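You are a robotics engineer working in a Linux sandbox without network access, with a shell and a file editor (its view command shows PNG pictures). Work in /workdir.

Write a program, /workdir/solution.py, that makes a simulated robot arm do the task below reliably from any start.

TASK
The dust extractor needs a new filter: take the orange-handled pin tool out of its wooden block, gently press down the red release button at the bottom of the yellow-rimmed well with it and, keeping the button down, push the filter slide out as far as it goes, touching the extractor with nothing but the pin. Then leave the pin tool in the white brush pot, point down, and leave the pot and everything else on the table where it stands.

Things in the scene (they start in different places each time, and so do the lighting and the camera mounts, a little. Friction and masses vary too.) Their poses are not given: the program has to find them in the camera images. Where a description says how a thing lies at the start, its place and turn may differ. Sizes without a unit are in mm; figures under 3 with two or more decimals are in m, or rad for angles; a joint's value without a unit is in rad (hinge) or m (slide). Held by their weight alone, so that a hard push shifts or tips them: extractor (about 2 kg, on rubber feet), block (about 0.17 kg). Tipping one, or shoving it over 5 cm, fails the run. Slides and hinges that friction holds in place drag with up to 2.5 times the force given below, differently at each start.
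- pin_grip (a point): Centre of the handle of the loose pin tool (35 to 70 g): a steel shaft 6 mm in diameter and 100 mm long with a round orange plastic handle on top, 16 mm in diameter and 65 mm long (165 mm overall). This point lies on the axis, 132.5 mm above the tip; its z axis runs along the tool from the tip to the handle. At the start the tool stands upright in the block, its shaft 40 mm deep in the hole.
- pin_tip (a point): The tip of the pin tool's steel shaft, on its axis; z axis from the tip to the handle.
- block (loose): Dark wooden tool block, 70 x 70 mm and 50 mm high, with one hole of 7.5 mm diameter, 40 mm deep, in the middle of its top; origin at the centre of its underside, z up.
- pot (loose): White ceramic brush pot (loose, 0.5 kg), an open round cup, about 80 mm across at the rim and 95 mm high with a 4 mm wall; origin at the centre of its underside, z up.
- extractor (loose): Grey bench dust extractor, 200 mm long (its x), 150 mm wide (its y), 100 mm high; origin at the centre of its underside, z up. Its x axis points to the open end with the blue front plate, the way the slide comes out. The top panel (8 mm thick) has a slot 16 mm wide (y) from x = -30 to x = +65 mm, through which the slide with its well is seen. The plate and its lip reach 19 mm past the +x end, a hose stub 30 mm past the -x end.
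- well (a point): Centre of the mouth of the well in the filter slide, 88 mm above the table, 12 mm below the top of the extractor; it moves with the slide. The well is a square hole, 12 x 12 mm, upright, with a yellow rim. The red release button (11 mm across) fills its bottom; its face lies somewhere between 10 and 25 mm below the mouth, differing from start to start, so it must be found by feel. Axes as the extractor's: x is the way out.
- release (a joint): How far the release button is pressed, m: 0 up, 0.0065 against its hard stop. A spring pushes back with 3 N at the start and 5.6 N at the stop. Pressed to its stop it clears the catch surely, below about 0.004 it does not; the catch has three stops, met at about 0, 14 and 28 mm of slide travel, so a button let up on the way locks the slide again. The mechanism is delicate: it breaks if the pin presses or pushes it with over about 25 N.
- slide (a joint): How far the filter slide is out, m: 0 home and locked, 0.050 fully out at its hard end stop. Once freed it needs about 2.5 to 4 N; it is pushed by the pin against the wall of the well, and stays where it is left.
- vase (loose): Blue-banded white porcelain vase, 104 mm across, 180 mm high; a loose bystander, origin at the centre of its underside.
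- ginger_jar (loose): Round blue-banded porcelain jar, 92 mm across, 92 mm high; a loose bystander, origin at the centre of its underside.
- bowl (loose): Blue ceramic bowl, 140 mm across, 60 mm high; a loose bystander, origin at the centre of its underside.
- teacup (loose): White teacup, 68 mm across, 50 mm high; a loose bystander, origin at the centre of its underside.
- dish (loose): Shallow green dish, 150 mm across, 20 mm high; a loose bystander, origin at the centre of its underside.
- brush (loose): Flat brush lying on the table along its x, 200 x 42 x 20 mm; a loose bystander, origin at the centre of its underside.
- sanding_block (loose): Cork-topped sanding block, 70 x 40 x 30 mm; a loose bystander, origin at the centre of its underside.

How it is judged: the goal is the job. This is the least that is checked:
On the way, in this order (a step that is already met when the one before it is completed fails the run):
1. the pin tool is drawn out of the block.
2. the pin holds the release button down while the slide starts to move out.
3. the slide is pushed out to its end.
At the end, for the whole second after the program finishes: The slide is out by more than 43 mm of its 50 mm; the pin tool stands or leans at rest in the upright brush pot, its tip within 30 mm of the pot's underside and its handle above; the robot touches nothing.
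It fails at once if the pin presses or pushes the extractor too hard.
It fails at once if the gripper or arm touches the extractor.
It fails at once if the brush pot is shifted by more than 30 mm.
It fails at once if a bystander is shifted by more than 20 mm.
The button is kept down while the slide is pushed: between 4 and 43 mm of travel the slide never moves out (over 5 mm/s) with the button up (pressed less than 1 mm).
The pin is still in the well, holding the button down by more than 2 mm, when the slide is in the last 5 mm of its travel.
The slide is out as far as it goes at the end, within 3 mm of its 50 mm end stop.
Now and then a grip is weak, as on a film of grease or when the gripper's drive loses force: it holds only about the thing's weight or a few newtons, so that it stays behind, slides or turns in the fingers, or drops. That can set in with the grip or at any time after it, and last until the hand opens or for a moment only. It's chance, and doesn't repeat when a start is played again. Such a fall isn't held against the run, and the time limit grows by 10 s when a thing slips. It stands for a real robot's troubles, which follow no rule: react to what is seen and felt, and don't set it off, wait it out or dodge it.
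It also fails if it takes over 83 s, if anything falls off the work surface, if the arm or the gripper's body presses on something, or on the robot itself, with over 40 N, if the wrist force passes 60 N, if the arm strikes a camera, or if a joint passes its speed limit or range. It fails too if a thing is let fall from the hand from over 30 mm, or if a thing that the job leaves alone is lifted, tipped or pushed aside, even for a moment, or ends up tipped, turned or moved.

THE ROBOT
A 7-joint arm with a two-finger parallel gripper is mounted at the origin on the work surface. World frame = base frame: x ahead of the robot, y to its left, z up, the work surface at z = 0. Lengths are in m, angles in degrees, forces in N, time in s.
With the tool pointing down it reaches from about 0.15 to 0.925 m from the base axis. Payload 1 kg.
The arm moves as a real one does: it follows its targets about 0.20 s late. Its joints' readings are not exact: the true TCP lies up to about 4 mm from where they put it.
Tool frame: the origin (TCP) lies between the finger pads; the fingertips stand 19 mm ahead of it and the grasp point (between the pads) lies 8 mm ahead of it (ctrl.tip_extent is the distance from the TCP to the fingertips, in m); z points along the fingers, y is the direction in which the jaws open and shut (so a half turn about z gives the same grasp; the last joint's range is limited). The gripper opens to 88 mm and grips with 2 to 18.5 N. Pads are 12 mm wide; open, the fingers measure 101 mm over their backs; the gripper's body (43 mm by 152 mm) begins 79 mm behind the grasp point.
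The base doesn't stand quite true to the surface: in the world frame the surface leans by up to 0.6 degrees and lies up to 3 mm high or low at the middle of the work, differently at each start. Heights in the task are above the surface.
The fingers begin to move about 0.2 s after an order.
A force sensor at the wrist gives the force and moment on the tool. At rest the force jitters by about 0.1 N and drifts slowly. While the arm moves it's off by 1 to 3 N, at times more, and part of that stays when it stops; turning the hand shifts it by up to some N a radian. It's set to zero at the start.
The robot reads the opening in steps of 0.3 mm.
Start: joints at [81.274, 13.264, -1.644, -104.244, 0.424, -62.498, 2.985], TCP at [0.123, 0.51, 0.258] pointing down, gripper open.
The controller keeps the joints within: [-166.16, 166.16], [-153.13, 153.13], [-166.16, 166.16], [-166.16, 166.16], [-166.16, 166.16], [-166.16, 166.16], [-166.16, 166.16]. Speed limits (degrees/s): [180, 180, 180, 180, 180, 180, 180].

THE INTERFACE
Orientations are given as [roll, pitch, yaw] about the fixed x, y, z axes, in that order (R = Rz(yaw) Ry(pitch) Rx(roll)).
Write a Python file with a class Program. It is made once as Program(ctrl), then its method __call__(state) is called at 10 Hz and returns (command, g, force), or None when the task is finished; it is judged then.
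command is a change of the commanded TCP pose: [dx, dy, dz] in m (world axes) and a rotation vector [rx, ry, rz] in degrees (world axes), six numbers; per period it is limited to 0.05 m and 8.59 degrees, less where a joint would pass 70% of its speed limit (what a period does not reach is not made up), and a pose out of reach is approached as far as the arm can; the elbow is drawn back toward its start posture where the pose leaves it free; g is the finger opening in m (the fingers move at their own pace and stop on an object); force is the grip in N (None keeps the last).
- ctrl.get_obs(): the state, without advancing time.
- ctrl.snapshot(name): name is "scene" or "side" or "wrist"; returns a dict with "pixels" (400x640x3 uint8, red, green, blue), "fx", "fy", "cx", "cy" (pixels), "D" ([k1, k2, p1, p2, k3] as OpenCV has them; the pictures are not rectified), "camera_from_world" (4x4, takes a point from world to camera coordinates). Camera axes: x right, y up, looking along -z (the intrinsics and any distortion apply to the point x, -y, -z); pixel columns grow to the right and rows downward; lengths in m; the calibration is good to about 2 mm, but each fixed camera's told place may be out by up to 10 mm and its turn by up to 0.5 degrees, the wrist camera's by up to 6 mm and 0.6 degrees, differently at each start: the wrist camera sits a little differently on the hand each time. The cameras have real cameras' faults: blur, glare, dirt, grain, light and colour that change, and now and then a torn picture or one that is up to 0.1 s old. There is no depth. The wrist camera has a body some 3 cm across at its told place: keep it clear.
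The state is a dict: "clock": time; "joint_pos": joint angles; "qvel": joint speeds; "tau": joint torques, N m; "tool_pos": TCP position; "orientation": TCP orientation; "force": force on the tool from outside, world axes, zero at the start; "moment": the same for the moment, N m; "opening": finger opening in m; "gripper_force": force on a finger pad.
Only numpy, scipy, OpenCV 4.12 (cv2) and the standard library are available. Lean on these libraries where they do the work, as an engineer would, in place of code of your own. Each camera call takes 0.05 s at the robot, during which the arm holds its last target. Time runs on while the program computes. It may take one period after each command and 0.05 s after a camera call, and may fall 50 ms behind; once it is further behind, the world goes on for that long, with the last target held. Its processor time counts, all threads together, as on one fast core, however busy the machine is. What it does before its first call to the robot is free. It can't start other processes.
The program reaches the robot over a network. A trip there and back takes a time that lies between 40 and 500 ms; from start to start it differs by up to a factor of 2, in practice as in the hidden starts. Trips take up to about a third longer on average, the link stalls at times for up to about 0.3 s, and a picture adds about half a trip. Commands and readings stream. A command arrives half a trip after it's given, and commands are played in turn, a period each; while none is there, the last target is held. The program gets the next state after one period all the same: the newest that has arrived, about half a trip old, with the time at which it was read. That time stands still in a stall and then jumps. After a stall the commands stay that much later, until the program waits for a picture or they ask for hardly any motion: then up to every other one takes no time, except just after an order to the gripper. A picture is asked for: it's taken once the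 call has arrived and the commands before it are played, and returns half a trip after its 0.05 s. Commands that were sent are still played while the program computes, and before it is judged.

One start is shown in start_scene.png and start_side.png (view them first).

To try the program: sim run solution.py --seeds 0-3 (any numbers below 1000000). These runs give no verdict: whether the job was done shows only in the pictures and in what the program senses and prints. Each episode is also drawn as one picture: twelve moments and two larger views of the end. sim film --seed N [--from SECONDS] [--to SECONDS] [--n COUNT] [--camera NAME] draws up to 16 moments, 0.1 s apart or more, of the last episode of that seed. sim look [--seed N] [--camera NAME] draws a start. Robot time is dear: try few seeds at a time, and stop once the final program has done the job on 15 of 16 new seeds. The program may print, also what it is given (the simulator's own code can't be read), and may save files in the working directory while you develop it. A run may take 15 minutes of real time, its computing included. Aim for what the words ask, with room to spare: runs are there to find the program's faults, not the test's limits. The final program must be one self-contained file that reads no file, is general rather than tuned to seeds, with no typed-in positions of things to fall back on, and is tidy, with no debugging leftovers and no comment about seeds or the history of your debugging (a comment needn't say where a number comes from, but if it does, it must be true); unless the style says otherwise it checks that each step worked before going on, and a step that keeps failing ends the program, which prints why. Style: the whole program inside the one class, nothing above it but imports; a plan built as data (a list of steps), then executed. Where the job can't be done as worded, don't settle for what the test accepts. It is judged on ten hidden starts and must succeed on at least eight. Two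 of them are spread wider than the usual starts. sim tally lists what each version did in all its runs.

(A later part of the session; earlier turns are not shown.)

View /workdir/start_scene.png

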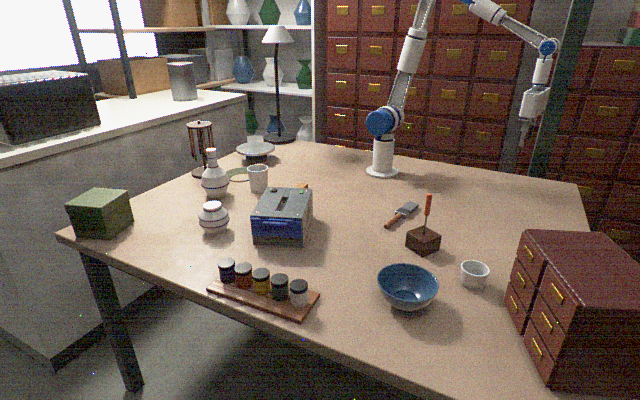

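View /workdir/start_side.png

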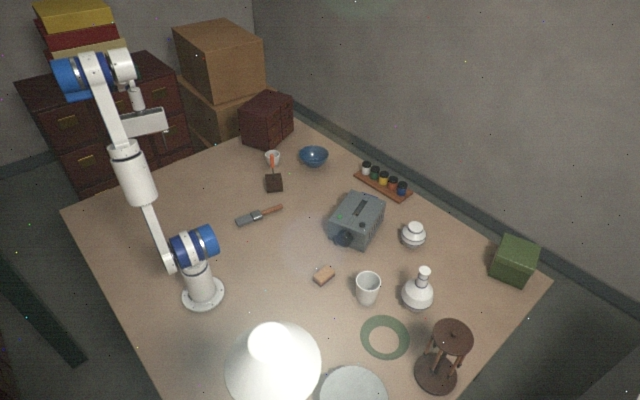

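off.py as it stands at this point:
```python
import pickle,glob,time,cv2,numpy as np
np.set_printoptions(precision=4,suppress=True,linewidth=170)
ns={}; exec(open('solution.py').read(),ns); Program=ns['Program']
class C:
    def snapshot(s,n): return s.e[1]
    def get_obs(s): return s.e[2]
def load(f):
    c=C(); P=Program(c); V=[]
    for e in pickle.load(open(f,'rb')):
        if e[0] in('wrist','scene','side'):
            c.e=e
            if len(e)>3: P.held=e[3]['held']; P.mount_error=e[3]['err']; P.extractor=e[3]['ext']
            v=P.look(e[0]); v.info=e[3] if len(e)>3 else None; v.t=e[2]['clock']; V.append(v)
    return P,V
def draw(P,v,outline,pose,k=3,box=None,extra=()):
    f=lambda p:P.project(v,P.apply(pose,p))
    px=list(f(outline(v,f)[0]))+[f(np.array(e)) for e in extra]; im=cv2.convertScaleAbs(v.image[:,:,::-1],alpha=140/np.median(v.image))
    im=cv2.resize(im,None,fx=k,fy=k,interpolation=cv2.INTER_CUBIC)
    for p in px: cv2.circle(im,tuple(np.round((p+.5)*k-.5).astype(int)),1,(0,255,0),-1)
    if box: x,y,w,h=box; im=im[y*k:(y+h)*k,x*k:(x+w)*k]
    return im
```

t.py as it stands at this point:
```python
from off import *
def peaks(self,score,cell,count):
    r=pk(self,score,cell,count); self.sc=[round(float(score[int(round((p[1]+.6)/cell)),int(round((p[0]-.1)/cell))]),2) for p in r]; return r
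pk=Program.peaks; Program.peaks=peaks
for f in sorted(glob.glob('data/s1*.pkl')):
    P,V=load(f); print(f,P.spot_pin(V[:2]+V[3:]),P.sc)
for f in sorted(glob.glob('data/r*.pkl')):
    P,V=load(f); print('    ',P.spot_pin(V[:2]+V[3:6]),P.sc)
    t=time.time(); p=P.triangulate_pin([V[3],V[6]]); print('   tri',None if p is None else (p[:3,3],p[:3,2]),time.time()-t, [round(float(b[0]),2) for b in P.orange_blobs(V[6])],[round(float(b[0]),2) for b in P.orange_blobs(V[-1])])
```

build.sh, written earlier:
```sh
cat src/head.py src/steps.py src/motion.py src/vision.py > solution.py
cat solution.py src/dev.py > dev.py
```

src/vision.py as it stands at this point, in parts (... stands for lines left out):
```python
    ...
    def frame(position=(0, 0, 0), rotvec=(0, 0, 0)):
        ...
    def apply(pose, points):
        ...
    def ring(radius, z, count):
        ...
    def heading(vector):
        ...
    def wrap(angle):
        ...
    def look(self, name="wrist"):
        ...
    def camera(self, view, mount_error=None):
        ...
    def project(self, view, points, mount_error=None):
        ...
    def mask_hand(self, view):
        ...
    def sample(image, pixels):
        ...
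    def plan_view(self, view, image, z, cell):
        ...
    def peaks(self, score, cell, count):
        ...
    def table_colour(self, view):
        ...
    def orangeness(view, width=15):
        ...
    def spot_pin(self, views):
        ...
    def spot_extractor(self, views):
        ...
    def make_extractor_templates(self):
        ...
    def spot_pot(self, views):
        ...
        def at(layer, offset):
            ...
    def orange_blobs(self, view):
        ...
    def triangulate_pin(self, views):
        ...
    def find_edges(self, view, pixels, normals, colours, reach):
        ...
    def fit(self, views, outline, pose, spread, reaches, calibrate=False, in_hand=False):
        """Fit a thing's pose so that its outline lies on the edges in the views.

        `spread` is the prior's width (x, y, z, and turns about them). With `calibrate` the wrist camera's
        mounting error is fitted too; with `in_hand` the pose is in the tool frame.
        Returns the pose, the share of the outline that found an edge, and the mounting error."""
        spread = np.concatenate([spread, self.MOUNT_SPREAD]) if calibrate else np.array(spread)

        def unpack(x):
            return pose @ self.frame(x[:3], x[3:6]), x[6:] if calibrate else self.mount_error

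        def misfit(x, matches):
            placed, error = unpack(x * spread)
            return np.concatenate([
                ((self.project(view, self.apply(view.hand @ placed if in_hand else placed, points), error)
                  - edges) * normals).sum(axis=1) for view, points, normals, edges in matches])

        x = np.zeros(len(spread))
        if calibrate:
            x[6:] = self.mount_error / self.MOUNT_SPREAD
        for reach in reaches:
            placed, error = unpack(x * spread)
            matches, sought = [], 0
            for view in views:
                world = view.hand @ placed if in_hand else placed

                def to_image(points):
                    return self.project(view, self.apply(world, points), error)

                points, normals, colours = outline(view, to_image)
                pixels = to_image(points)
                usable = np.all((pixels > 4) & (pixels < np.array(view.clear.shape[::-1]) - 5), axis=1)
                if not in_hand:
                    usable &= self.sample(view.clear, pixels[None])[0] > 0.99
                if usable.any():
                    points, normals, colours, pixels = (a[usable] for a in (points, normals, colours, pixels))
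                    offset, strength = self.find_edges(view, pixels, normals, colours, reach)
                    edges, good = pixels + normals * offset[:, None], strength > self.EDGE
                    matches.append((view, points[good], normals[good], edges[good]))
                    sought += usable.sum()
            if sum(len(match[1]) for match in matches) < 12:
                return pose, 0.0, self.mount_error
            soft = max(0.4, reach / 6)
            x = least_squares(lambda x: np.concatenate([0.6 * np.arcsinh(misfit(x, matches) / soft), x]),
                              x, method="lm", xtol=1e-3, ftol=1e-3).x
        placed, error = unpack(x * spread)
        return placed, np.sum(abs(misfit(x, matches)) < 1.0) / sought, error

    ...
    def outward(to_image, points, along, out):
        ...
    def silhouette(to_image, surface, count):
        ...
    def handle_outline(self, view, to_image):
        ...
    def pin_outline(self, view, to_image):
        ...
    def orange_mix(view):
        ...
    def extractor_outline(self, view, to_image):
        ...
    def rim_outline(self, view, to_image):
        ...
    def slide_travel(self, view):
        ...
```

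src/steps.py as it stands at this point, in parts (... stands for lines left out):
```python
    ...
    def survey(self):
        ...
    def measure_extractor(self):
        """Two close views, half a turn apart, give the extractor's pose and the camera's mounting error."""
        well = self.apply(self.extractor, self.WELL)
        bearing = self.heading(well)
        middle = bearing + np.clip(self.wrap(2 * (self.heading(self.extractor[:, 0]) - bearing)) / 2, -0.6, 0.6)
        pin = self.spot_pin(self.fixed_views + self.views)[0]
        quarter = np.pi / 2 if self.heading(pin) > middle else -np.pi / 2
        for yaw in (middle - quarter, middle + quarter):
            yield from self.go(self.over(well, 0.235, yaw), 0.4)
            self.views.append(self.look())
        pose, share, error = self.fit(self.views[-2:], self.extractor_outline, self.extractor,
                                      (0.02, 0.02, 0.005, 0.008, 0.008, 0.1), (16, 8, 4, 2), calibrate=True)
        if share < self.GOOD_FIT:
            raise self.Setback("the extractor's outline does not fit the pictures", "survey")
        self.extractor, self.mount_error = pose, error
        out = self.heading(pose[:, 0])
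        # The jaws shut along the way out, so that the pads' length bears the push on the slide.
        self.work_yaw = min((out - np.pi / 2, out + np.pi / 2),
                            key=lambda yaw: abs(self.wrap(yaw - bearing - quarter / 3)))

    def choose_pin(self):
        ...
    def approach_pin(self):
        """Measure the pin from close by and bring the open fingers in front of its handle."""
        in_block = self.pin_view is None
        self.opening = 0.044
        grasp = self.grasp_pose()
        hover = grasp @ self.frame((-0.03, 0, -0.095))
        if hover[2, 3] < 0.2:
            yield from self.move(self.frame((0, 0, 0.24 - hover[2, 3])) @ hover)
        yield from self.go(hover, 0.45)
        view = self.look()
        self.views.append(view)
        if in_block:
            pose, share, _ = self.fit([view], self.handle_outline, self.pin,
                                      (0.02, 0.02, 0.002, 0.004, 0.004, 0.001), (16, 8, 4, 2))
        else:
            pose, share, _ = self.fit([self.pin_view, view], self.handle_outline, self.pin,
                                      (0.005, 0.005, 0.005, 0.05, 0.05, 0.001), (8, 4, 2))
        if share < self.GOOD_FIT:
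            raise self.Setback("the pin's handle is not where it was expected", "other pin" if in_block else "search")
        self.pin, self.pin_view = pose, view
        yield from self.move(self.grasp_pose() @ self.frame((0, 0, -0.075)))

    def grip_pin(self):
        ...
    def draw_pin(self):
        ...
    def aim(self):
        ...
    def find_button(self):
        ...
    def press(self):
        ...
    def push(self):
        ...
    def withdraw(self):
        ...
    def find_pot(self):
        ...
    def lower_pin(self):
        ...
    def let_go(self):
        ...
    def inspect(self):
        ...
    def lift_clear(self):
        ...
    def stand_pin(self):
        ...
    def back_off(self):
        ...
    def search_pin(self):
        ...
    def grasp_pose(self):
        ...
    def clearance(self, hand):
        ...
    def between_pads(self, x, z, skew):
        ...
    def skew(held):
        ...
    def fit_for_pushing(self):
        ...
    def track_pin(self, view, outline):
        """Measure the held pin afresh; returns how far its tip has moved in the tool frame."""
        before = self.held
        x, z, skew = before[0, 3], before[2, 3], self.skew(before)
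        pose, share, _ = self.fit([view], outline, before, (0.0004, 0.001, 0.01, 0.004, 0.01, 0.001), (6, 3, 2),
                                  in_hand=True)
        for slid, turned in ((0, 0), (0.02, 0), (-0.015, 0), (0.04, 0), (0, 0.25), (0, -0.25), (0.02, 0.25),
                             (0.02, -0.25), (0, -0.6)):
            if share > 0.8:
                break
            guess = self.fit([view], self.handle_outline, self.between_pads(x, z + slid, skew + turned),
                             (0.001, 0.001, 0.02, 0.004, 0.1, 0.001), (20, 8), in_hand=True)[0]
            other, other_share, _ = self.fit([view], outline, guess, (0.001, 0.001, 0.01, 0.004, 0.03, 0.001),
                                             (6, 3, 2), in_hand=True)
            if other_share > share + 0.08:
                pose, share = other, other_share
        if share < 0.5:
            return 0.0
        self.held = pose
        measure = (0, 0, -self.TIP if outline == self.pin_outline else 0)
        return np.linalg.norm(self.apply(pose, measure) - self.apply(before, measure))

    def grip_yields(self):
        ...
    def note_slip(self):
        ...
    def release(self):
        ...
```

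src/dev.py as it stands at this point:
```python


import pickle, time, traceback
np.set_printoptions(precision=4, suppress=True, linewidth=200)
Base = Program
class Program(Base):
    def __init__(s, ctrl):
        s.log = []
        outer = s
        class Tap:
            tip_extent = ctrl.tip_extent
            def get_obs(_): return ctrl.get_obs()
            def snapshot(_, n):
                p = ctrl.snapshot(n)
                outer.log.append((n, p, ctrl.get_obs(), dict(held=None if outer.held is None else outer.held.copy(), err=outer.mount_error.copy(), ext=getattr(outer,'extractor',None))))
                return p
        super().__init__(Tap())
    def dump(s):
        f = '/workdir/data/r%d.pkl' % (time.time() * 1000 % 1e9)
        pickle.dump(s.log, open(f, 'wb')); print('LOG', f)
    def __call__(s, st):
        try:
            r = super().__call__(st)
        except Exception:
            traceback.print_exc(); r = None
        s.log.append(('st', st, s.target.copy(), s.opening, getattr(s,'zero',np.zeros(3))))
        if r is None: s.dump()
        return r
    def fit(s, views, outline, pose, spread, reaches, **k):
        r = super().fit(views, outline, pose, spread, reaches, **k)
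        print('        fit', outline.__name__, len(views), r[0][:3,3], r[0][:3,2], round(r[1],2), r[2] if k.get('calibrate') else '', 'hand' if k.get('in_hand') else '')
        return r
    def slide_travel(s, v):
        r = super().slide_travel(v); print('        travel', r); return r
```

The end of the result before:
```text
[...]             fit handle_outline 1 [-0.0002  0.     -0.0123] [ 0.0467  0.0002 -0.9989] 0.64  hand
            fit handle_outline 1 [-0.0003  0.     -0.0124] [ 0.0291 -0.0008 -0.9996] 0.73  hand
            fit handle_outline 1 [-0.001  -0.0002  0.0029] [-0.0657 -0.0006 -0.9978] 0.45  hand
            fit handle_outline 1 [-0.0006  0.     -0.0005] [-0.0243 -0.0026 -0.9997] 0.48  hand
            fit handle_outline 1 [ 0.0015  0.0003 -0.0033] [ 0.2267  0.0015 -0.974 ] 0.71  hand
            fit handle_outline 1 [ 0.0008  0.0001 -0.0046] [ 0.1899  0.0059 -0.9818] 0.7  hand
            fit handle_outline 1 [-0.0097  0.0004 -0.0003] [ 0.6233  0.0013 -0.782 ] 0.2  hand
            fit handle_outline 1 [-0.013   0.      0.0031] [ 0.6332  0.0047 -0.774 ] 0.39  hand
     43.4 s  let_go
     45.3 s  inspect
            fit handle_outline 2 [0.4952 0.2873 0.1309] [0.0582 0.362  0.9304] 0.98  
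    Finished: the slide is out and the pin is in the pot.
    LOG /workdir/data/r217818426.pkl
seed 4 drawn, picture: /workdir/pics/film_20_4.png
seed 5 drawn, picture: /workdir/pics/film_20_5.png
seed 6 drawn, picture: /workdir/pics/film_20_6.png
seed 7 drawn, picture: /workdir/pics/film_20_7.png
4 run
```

```bash
cd /workdir; cat > t.py <<'E'
from off import *
ims=[]
for f in ['data/r217843745.pkl','data/r217818483.pkl','data/r217818426.pkl']:
    P,V=load(f)
    for i in (7,8,10,13):
        v=V[i]; held=V[11].info['held']; pose=v.hand@held
        f=lambda p:P.project(v,P.apply(pose,p)); pts,n,c=P.handle_outline(v,f); px=f(pts)
        o,s=P.find_edges(v,px,n,c,3)
        k=5; im=cv2.resize(cv2.convertScaleAbs(v.image[:,:,::-1],alpha=160/np.median(v.image)),None,fx=k,fy=k,interpolation=cv2.INTER_CUBIC)
        for p,oo,nn,ss in zip(px,o,n,s):
            cv2.circle(im,tuple(np.round((p+.5)*k-.5).astype(int)),1,(0,255,0),-1)
            cv2.circle(im,tuple(np.round((p+nn*oo+.5)*k-.5).astype(int)),2,(255,0,0) if ss>P.EDGE else (0,0,255),-1)
        x=int(px[:,0].mean())-32; ims.append(im[195*k:335*k,x*k:(x+64)*k])
cv2.imwrite('v.png',np.vstack([np.hstack(ims[:6]),np.hstack(ims[6:])]))
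E
python3 t.py
```

View /workdir/v.png

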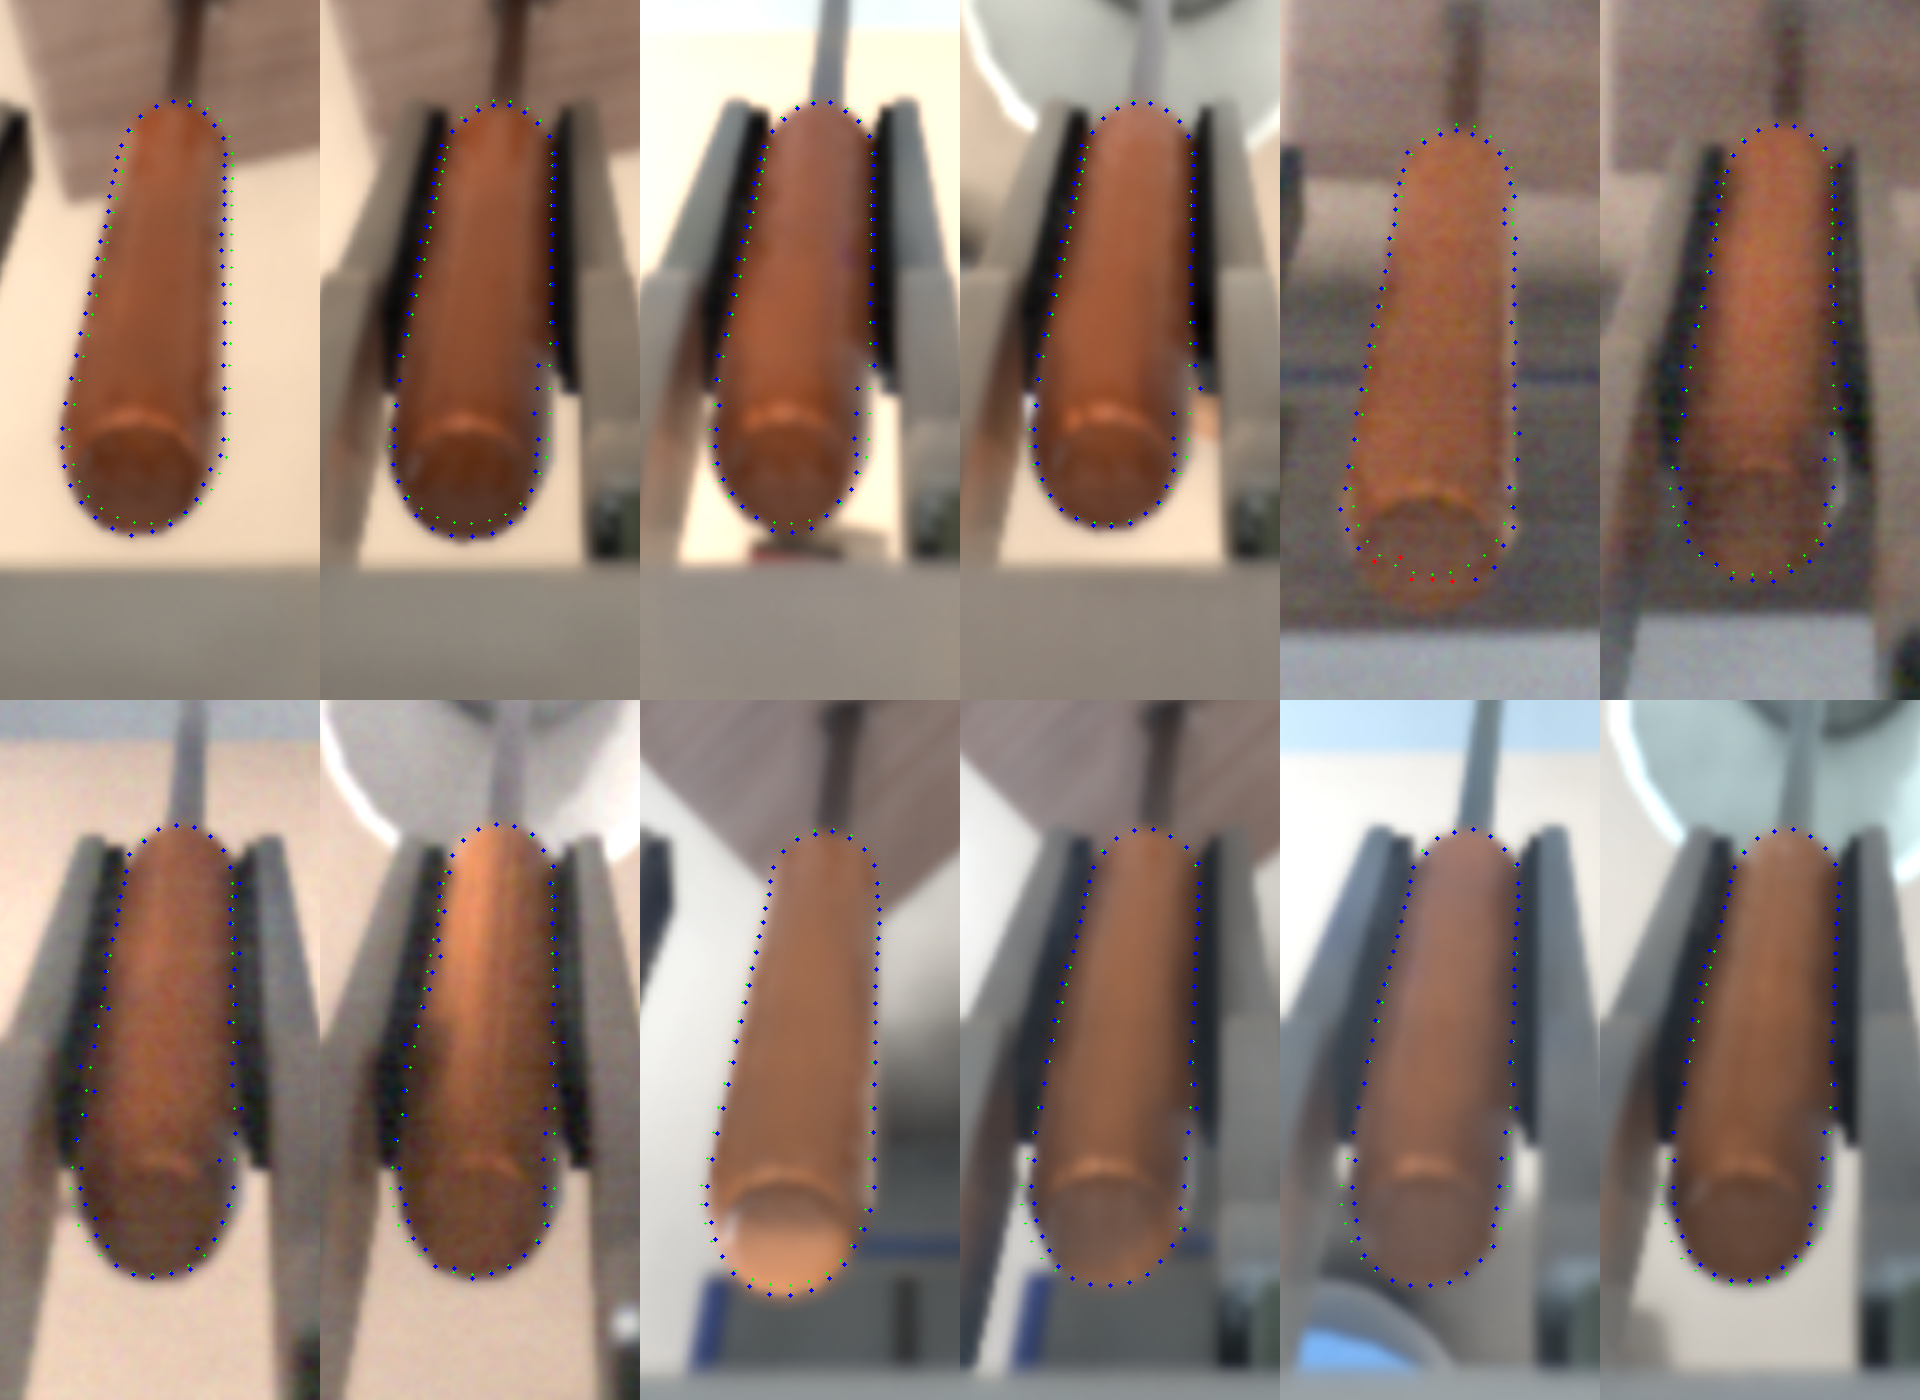

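```bash
cd /workdir; python3 - <<'E'
s=open('src/vision.py').read()
s=s.replace("return placed, np.sum(abs(misfit(x, matches)) < 1.0) / sought, error","return placed, np.sum(abs(misfit(x, matches)) < (2.0 if in_hand else 1.3)) / sought, error")
open('src/vision.py','w').write(s)
s=open('src/steps.py').read()
s=s.replace("if share > 0.8:","if share > 0.87:").replace("if share < 0.5:\n            return 0.0","if share < self.GOOD_FIT:\n            return 0.0")
open('src/steps.py','w').write(s)
s=open('src/dev.py').read()
s=s.replace("""        try:
            r = super().__call__(st)
""","""        try:
            if s.weak and FAULT[2] == 'grease' and st['gripper_force'] > 0.5: st = dict(st, gripper_force=18.5)
            r = super().__call__(st)
            r = s.inject(st, r)
""").replace("Base = Program","Base = Program\nFAULT = None")
s=s.replace("        s.log = []\n","        s.log = []; s.weak = False; s.t0 = None; s.done = False; s.n = 0\n")
s+='''    def inject(s, st, r):
        if FAULT is None or r is None or s.done: return r
        name = s.commands.gi_frame.f_locals['step'].__name__
        if name == FAULT[0] and s.t0 is None: s.t0 = st['clock']
        if s.t0 is not None and st['clock'] >= s.t0 + FAULT[1]:
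            if not s.weak: print('        INJECT', st['clock'])
            s.weak = True; s.n += 1
            if FAULT[2] == 'drop':
                if s.n > 5: s.done = True; s.weak = False
                return r[0], 0.024, r[2]
            if r[1] > 0.02: s.done = True; s.weak = False; return r
            return r[0], r[1], 2.0
        return r
'''
open('src/dev.py','w').write(s)
E
sh build.sh
cat > fault.sh <<'E'
# usage: fault.sh seed step delay kind
f=f_$1_$2_$4.py; sed "s/^FAULT = None/FAULT = ('$2', $3, '$4')/" dev.py > $f; sim run $f --seeds $1 > $f.log 2>&1; rm $f
E
sh fault.sh 8 find_button 0 grease; sh fault.sh 9 push 2 drive; sh fault.sh 10 aim 0.8 drop; cat f_*.log; rm f_*.log
```

```text
seed 10: ran (27.52 s, 1.18 s of it while the program computed)
  peaks (forces smoothed over 0.04 s; joint_speed as a share of its limit): {'wrist_N': 0.98, 'joint_speed': 0.64}
  printed:
      0.0 s  survey
      3.2 s  measure_extractor
            fit extractor_outline 2 [0.6692 0.0196 0.0002] [ 0.002  -0.0004  1.    ] 0.99 [ 0.0033 -0.0048 -0.0013 -0.0018  0.0061  0.0017] 
     11.1 s  choose_pin
     11.4 s  approach_pin
            fit handle_outline 1 [ 0.5029 -0.3894  0.1403] [-0.0001 -0.0011  1.    ] 1.0  
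     14.2 s  grip_pin
            fit handle_outline 2 [ 0.5026 -0.3894  0.142 ] [-0.0021 -0.0093  1.    ] 0.99  
            fit handle_outline 1 [-0.0004  0.0004 -0.0115] [ 0.0148  0.0007 -0.9999] 1.0  hand
     16.6 s  draw_pin
            fit handle_outline 1 [-0.0009  0.0005 -0.0111] [ 0.0149  0.0009 -0.9999] 1.0  hand
     19.4 s  aim
            INJECT 20.2417
     21.3 s    the pin has left the fingers; remedy: search
     21.3 s  back_off
     22.4 s  search_pin
            fit handle_outline 2 [ 0.6084 -0.0945  0.0095] [0.3183 0.9296 0.1857] 1.0  
            fit pin_outline 2 [ 0.6083 -0.0945  0.0094] [0.3203 0.9299 0.1807] 0.98  
     25.2 s  approach_pin
    Giving up in approach_pin: the pin lies where the hand cannot reach it without touching something.
    LOG /workdir/data/r218509916.pkl
seed 10 drawn, picture: /workdir/pics/film_23_10.png
1 run
seed 8: stopped at 93.01 s: out of time (93.01 s, 5.66 s of it while the program computed)
  peaks (forces smoothed over 0.04 s; joint_speed as a share of its limit): {'wrist_N': 12.81, 'joint_speed': 0.69}
  printed:
      0.0 s  survey
      3.4 s  measure_extractor
            fit extractor_outline 2 [0.4893 0.0129 0.0016] [-0.0003  0.006   1.    ] 1.0 [ 0.0011 -0.0026  0.0003  0.0009  0.0009  0.0004] 
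      9.3 s  choose_pin
      9.5 s  approach_pin
            fit handle_outline 1 [0.4957 0.4262 0.1404] [-0.0032  0.0007  1.    ] 0.82  
     12.3 s  grip_pin
            fit handle_outline 2 [0.4946 0.4263 0.1428] [-0.008   0.0066  0.9999] 0.86  
            fit handle_outline 1 [ 0.0005 -0.0014 -0.0126] [ 0.0126 -0.0016 -0.9999] 1.0  hand
     14.7 s  draw_pin
            fit handle_outline 1 [ 0.0005 -0.0014 -0.0127] [ 0.015  -0.0029 -0.9999] 1.0  hand
     17.6 s  aim
            fit pin_outline 1 [ 0.0005 -0.0014 -0.0124] [ 0.0131 -0.0093 -0.9999] 0.97  hand
            fit extractor_outline 1 [0.4895 0.0129 0.0016] [0.0001 0.0052 1.    ] 1.0  
            travel -0.0004999999999999831
     21.8 s  find_button
            INJECT 21.8083
     26.3 s  press
     28.7 s    the pin gives way in the fingers; remedy: grip anew in the well
     28.7 s  stand_pin
            fit handle_outline 1 [ 0.0006 -0.0012 -0.0108] [ 0.0186 -0.0087 -0.9998] 0.98  hand
            fit handle_outline 1 [0.4768 0.0089 0.2076] [-0.0069 -0.0028  1.    ] 0.0  
     31.2 s    the pin has tilted in the well; remedy: search
     31.2 s  back_off
     32.5 s  search_pin
            fit handle_outline 2 [ 0.4881 -0.0355  0.2003] [ 0.0687 -0.349   0.9346] 1.0  
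     35.1 s  approach_pin
            fit handle_outline 2 [ 0.4877 -0.0354  0.2001] [ 0.0744 -0.355   0.9319] 1.0  
     37.0 s  grip_pin
            fit handle_outline 2 [ 0.4868 -0.0352  0.1982] [ 0.0744 -0.3618  0.9293] 0.99  
     40.5 s    the grip is weak; remedy: again
     40.5 s  grip_pin
            fit handle_outline 2 [ 0.4871 -0.0349  0.1964] [ 0.0784 -0.3672  0.9268] 0.5  
     41.1 s    the handle is not between the fingers; remedy: search
     41.1 s  back_off
     42.4 s  search_pin
            fit handle_outline 2 [ 0.286  -0.1212  0.0046] [0.8649 0.4915 0.1019] 1.0  
            fit pin_outline 2 [ 0.2858 -0.1213  0.0041] [0.8656 0.4916 0.0949] 0.59  
            fit handle_outline 2 [ 0.2861 -0.1212  0.0048] [-0.8653 -0.4906 -0.1026] 1.0  
            fit pin_outline 2 [ 0.2841 -0.1223  0.0006] [-0.8705 -0.4869 -0.0723] 0.9  
     45.4 s  approach_pin
            fit handle_outline 2 [ 0.2867 -0.1158  0.0084] [-0.8697 -0.4925  0.0321] 0.54  
     49.6 s    the pin's handle is not where it was expected; remedy: search
     49.6 s  back_off
     50.8 s  search_pin
            fit handle_outline 2 [ 0.2885 -0.1198  0.011 ] [0.8628 0.493  0.1122] 1.0  
            fit pin_outline 2 [ 0.2886 -0.1198  0.0099] [ 0.8661  0.4998 -0.0059] 0.62  
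     56.3 s  approach_pin
            fit handle_outline 2 [ 0.2876 -0.1195  0.0059] [ 0.8684  0.4952 -0.0232] 1.0  
     63.4 s  grip_pin
            fit handle_outline 2 [ 0.2887 -0.1188  0.009 ] [ 0.8664  0.4991 -0.0145] 0.99  
            fit handle_outline 1 [-0.0113 -0.001   0.0073] [-0.861   0.0052 -0.5086] 1.0  hand
     72.2 s  draw_pin
            fit handle_outline 1 [-0.011  -0.0011  0.0075] [-0.8618  0.0088 -0.5071] 0.96  hand
     75.0 s  aim
     75.0 s    the pin is held too badly to push with; remedy: grip anew in the pot
     75.0 s  find_pot
            fit pin_outline 1 [-0.0115 -0.001   0.0071] [-0.8626  0.0148 -0.5057] 0.65  hand
            fit handle_outline 1 [-0.0115 -0.001   0.007 ] [-0.8751  0.0011 -0.4839] 0.89  hand
            fit pin_outline 1 [-0.0114 -0.001   0.0068] [-0.8755  0.0062 -0.4832] 0.65  hand
            fit handle_outline 1 [-0.0176 -0.0023  0.023 ] [-0.8616 -0.0001 -0.5076] 0.84  hand
            fit pin_outline 1 [-0.0171 -0.0026  0.0228] [-0.8528 -0.0006 -0.5222] 0.72  hand
            fit handle_outline 1 [-0.0055 -0.0003 -0.003 ] [-0.9679  0.0002 -0.2515] 0.77  hand
            fit pin_outline 1 [-0.0079 -0.0005 -0.0008] [-0.9774  0.0024 -0.2112] 0.65  hand
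            fit handle_outline 1 [-0.0239 -0.003   0.0396] [-0.861  -0.0003 -0.5086] 0.54  hand
            fit pin_outline 1 [-0.0231 -0.0033  0.0382] [-0.8814 -0.0046 -0.4724] 0.74  hand
            fit handle_outline 1 [-0.0122 -0.001   0.0067] [-0.9358  0.0002 -0.3525] 0.88  hand
            fit pin_outline 1 [-0.0121 -0.001   0.0062] [-0.9332  0.0057 -0.3594] 0.63  hand
            fit handle_outline 1 [-0.0111 -0.0011  0.0072] [-0.7908  0.0015 -0.612 ] 0.91  hand
            fit pin_outline 1 [-0.0109 -0.0011  0.0069] [-0.8015  0.004  -0.598 ] 0.85  hand
            fit handle_outline 1 [-0.0182 -0.0024  0.0248] [-0.9405 -0.0008 -0.3397] 0.84  hand
            fit pin_outline 1 [-0.0177 -0.0029  0.0242] [-0.9402 -0.0011 -0.3407] 0.63  hand
            fit handle_outline 1 [-0.0161 -0.0021  0.0219] [-0.7544  0.0003 -0.6564] 0.88  hand
            fit pin_outline 1 [-0.0158 -0.0022  0.0219] [-0.7356 -0.0001 -0.6774] 0.72  hand
            fit handle_outline 1 [-0.0109 -0.0011  0.0072] [-0.6099  0.0021 -0.7924] 0.71  hand
            fit pin_outline 1 [-0.0118 -0.0012  0.0073] [-0.5625  0.0108 -0.8267] 0.64  hand
            fit rim_outline 1 [ 0.3838 -0.2444 -0.0015] [ 0. -0.  1.] 1.0  
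     81.4 s  lower_pin
            fit handle_outline 1 [-0.0107 -0.001   0.0072] [-0.8034  0.0092 -0.5953] 0.95  hand
     89.3 s  let_go
     91.1 s  search_pin
seed 8 drawn, picture: /workdir/pics/film_21_8.png
1 run
seed 9: stopped at 83.00 s: out of time (83.0 s, 0.15 s of it while the program computed)
  peaks (forces smoothed over 0.04 s; joint_speed as a share of its limit): {'wrist_N': 17.3, 'joint_speed': 0.48}
  printed:
      0.0 s  survey
      3.0 s  measure_extractor
            fit extractor_outline 2 [0.5105 0.0163 0.0016] [ 0.0052 -0.0016  1.    ] 1.0 [-0.0021 -0.0009  0.0008 -0.0023 -0.0005  0.0001] 
      8.8 s  choose_pin
      9.0 s  approach_pin
            fit handle_outline 1 [0.5276 0.2953 0.1395] [0.0001 0.0023 1.    ] 0.93  
     11.3 s  grip_pin
            fit handle_outline 2 [0.5273 0.2957 0.1426] [-0.0018  0.0116  0.9999] 0.96  
            fit handle_outline 1 [ 0.0004  0.0001 -0.0135] [ 0.0095  0.003  -1.    ] 0.96  hand
     13.8 s  draw_pin
            fit handle_outline 1 [ 0.0002  0.0001 -0.0133] [ 0.0086  0.0033 -1.    ] 0.96  hand
     16.6 s  aim
            fit pin_outline 1 [ 0.0001  0.0001 -0.0131] [ 0.009   0.0007 -1.    ] 1.0  hand
            fit extractor_outline 1 [0.5108 0.0163 0.0016] [ 0.0064 -0.0037  1.    ] 1.0  
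            travel 1.734723475976807e-17
     20.2 s  find_button
     25.4 s  press
     26.3 s  push
            INJECT 28.325
     29.2 s    the pin gives way in the fingers; remedy: grip anew in the well
     29.2 s  stand_pin
            fit handle_outline 1 [-0.0002  0.0003 -0.0158] [ 0.0083  0.0043 -1.    ] 1.0  hand
            fit handle_outline 1 [0.524  0.0128 0.19  ] [0.0225 0.0214 0.9995] 0.88  
     31.3 s    the pin has tilted in the well; remedy: search
     31.3 s  back_off
     32.4 s  search_pin
            fit handle_outline 2 [0.5557 0.0027 0.1885] [ 0.3314 -0.1172  0.9362] 1.0  
     34.9 s  approach_pin
            fit handle_outline 2 [0.5556 0.0021 0.1875] [ 0.3402 -0.1184  0.9329] 0.99  
     38.5 s  grip_pin
            fit handle_outline 2 [0.5557 0.0023 0.1888] [ 0.3623 -0.1312  0.9228] 0.96  
            fit handle_outline 1 [-0.0006  0.0001 -0.0117] [ 0.0298  0.0018 -0.9996] 0.93  hand
     40.7 s  draw_pin
            fit handle_outline 1 [-0.0006  0.0002 -0.0119] [ 0.0287  0.0017 -0.9996] 0.95  hand
     43.4 s  aim
            fit pin_outline 1 [-0.001   0.0002 -0.0109] [ 0.0194 -0.     -0.9998] 0.99  hand
            fit extractor_outline 1 [0.5106 0.0163 0.0011] [ 0.0069 -0.0044  1.    ] 1.0  
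            travel 0.015500000000000031
     47.7 s  find_button
     53.0 s  press
     53.7 s    the button does not go down; remedy: aim anew
     53.7 s  lift_clear
     55.0 s  aim
            fit pin_outline 1 [-0.0013  0.0001 -0.0106] [ 0.0179 -0.0006 -0.9998] 1.0  hand
            fit extractor_outline 1 [0.5106 0.0163 0.0011] [ 0.0075 -0.0054  1.    ] 0.99  
            travel 0.016500000000000032
     57.6 s  find_button
     63.1 s  press
     63.7 s    the button does not go down; remedy: aim anew
     63.7 s  lift_clear
     65.0 s  aim
            fit pin_outline 1 [-0.0015  0.0001 -0.0104] [ 0.0168 -0.0006 -0.9999] 1.0  hand
            fit extractor_outline 1 [0.5105 0.0164 0.001 ] [ 0.0086 -0.0062  0.9999] 0.99  
            travel 0.017500000000000033
     67.7 s  find_button
     73.1 s  press
     73.8 s    the button does not go down; remedy: aim anew
     73.8 s  lift_clear
     75.1 s  aim
            fit pin_outline 1 [-0.0016  0.0001 -0.0102] [ 0.0163 -0.0005 -0.9999] 1.0  hand
            fit extractor_outline 1 [0.5104 0.0165 0.0012] [ 0.0089 -0.0069  0.9999] 0.99  
            travel 0.018500000000000034
     77.8 s  find_button
seed 9 drawn, picture: /workdir/pics/film_22_9.png
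1 run
```

```bash
cd /workdir; sim film --seed 8 --from 28 --to 44 --n 16 --camera side; sim film --seed 9 --from 28.4 --to 32.5 --n 8 --camera wrist
```

View /workdir/pics/film_23_10.png

View /workdir/pics/film_21_8.png

```text
picture: /workdir/pics/part_0_8.png
picture: /workdir/pics/part_1_9.png
```

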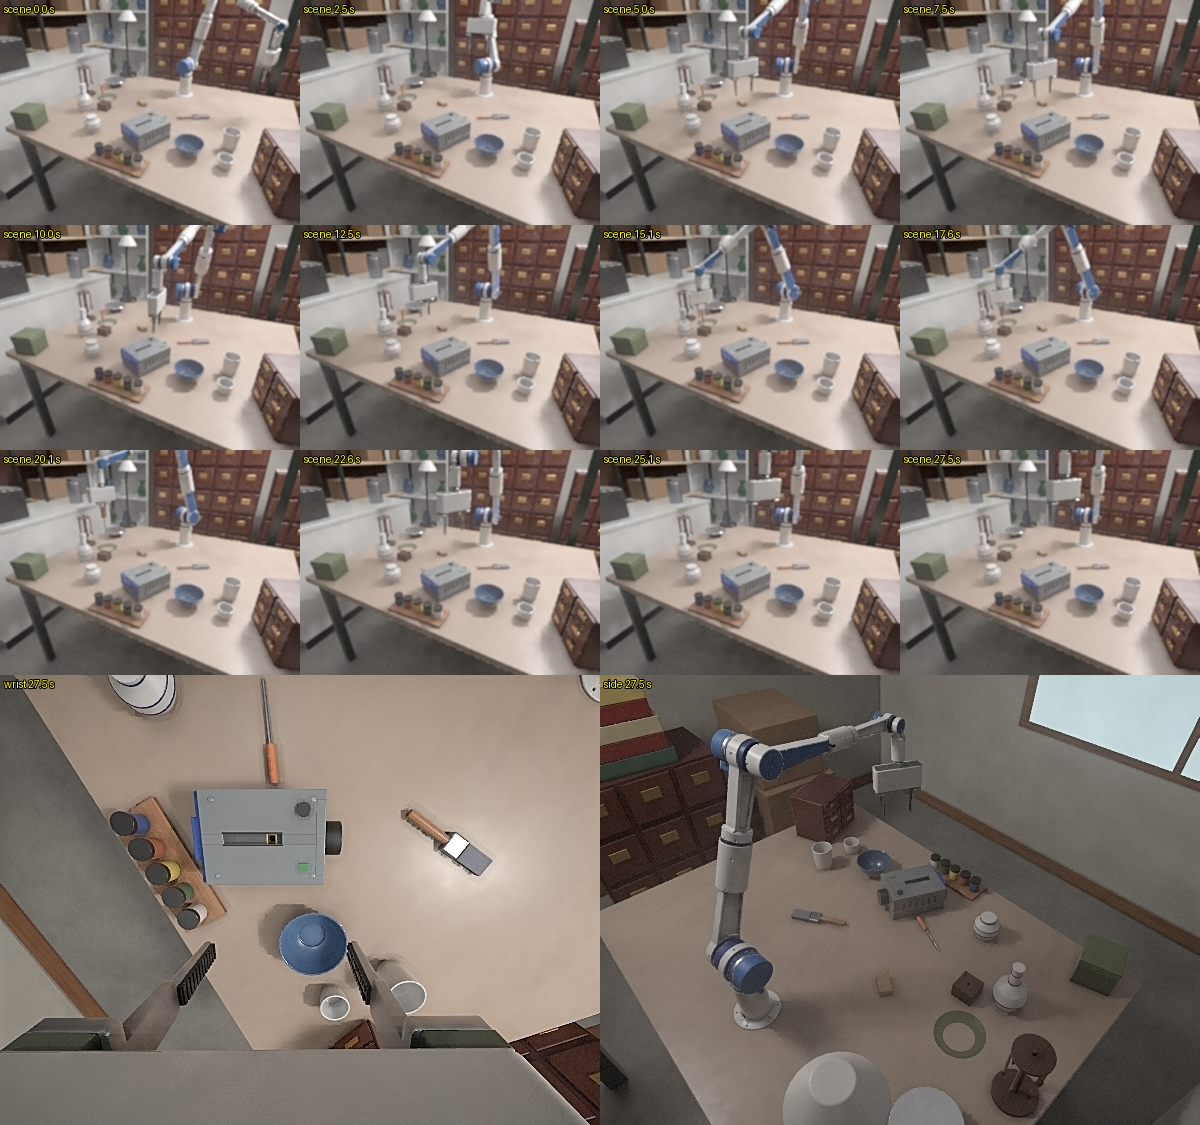

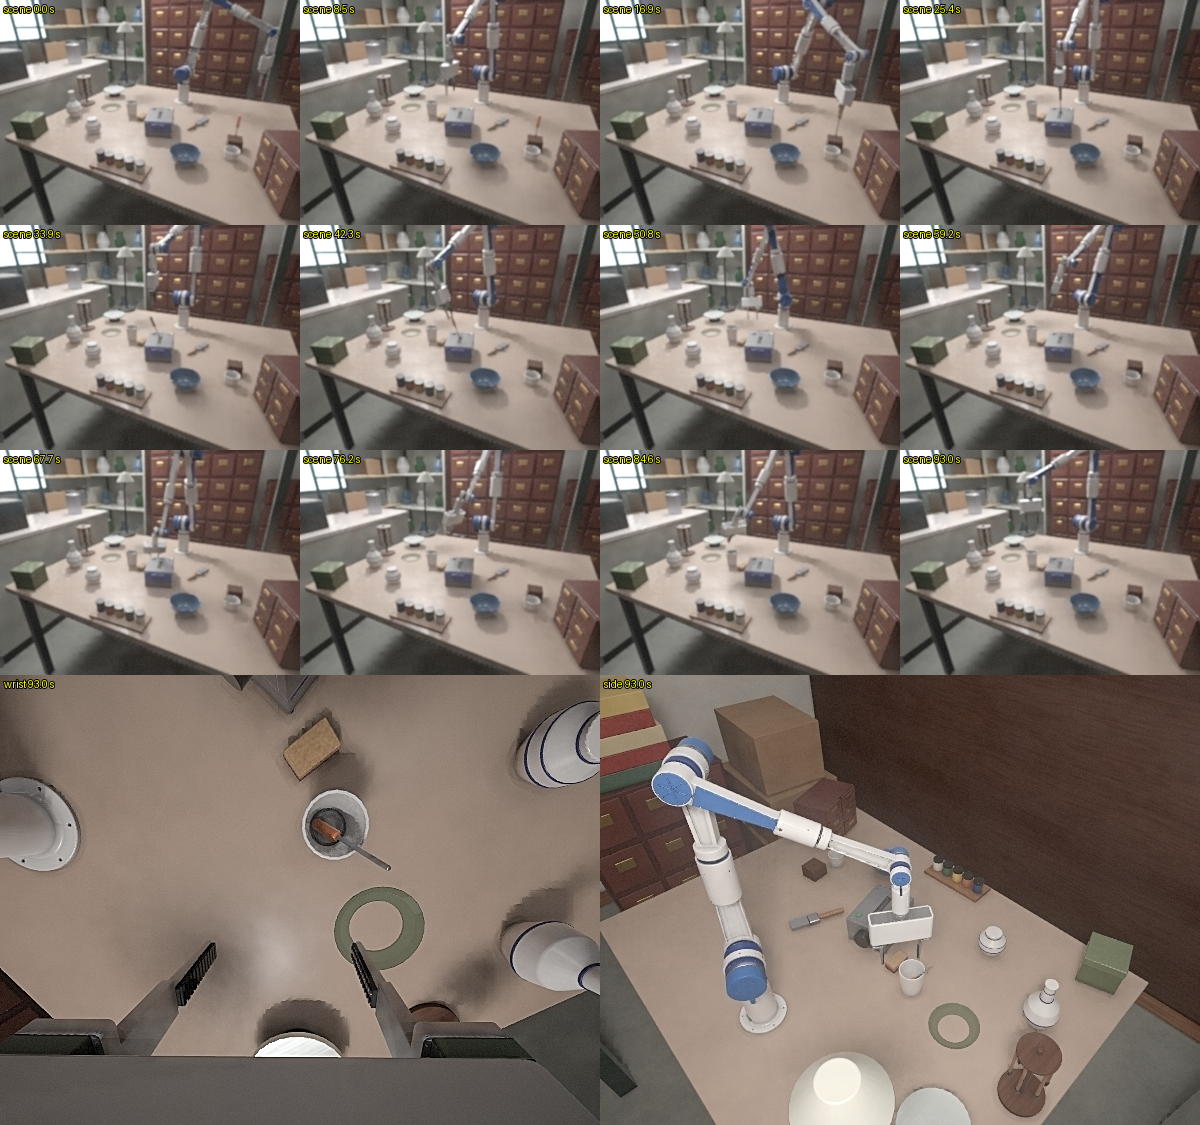

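View /workdir/pics/part_0_8.png

View /workdir/pics/part_1_9.png

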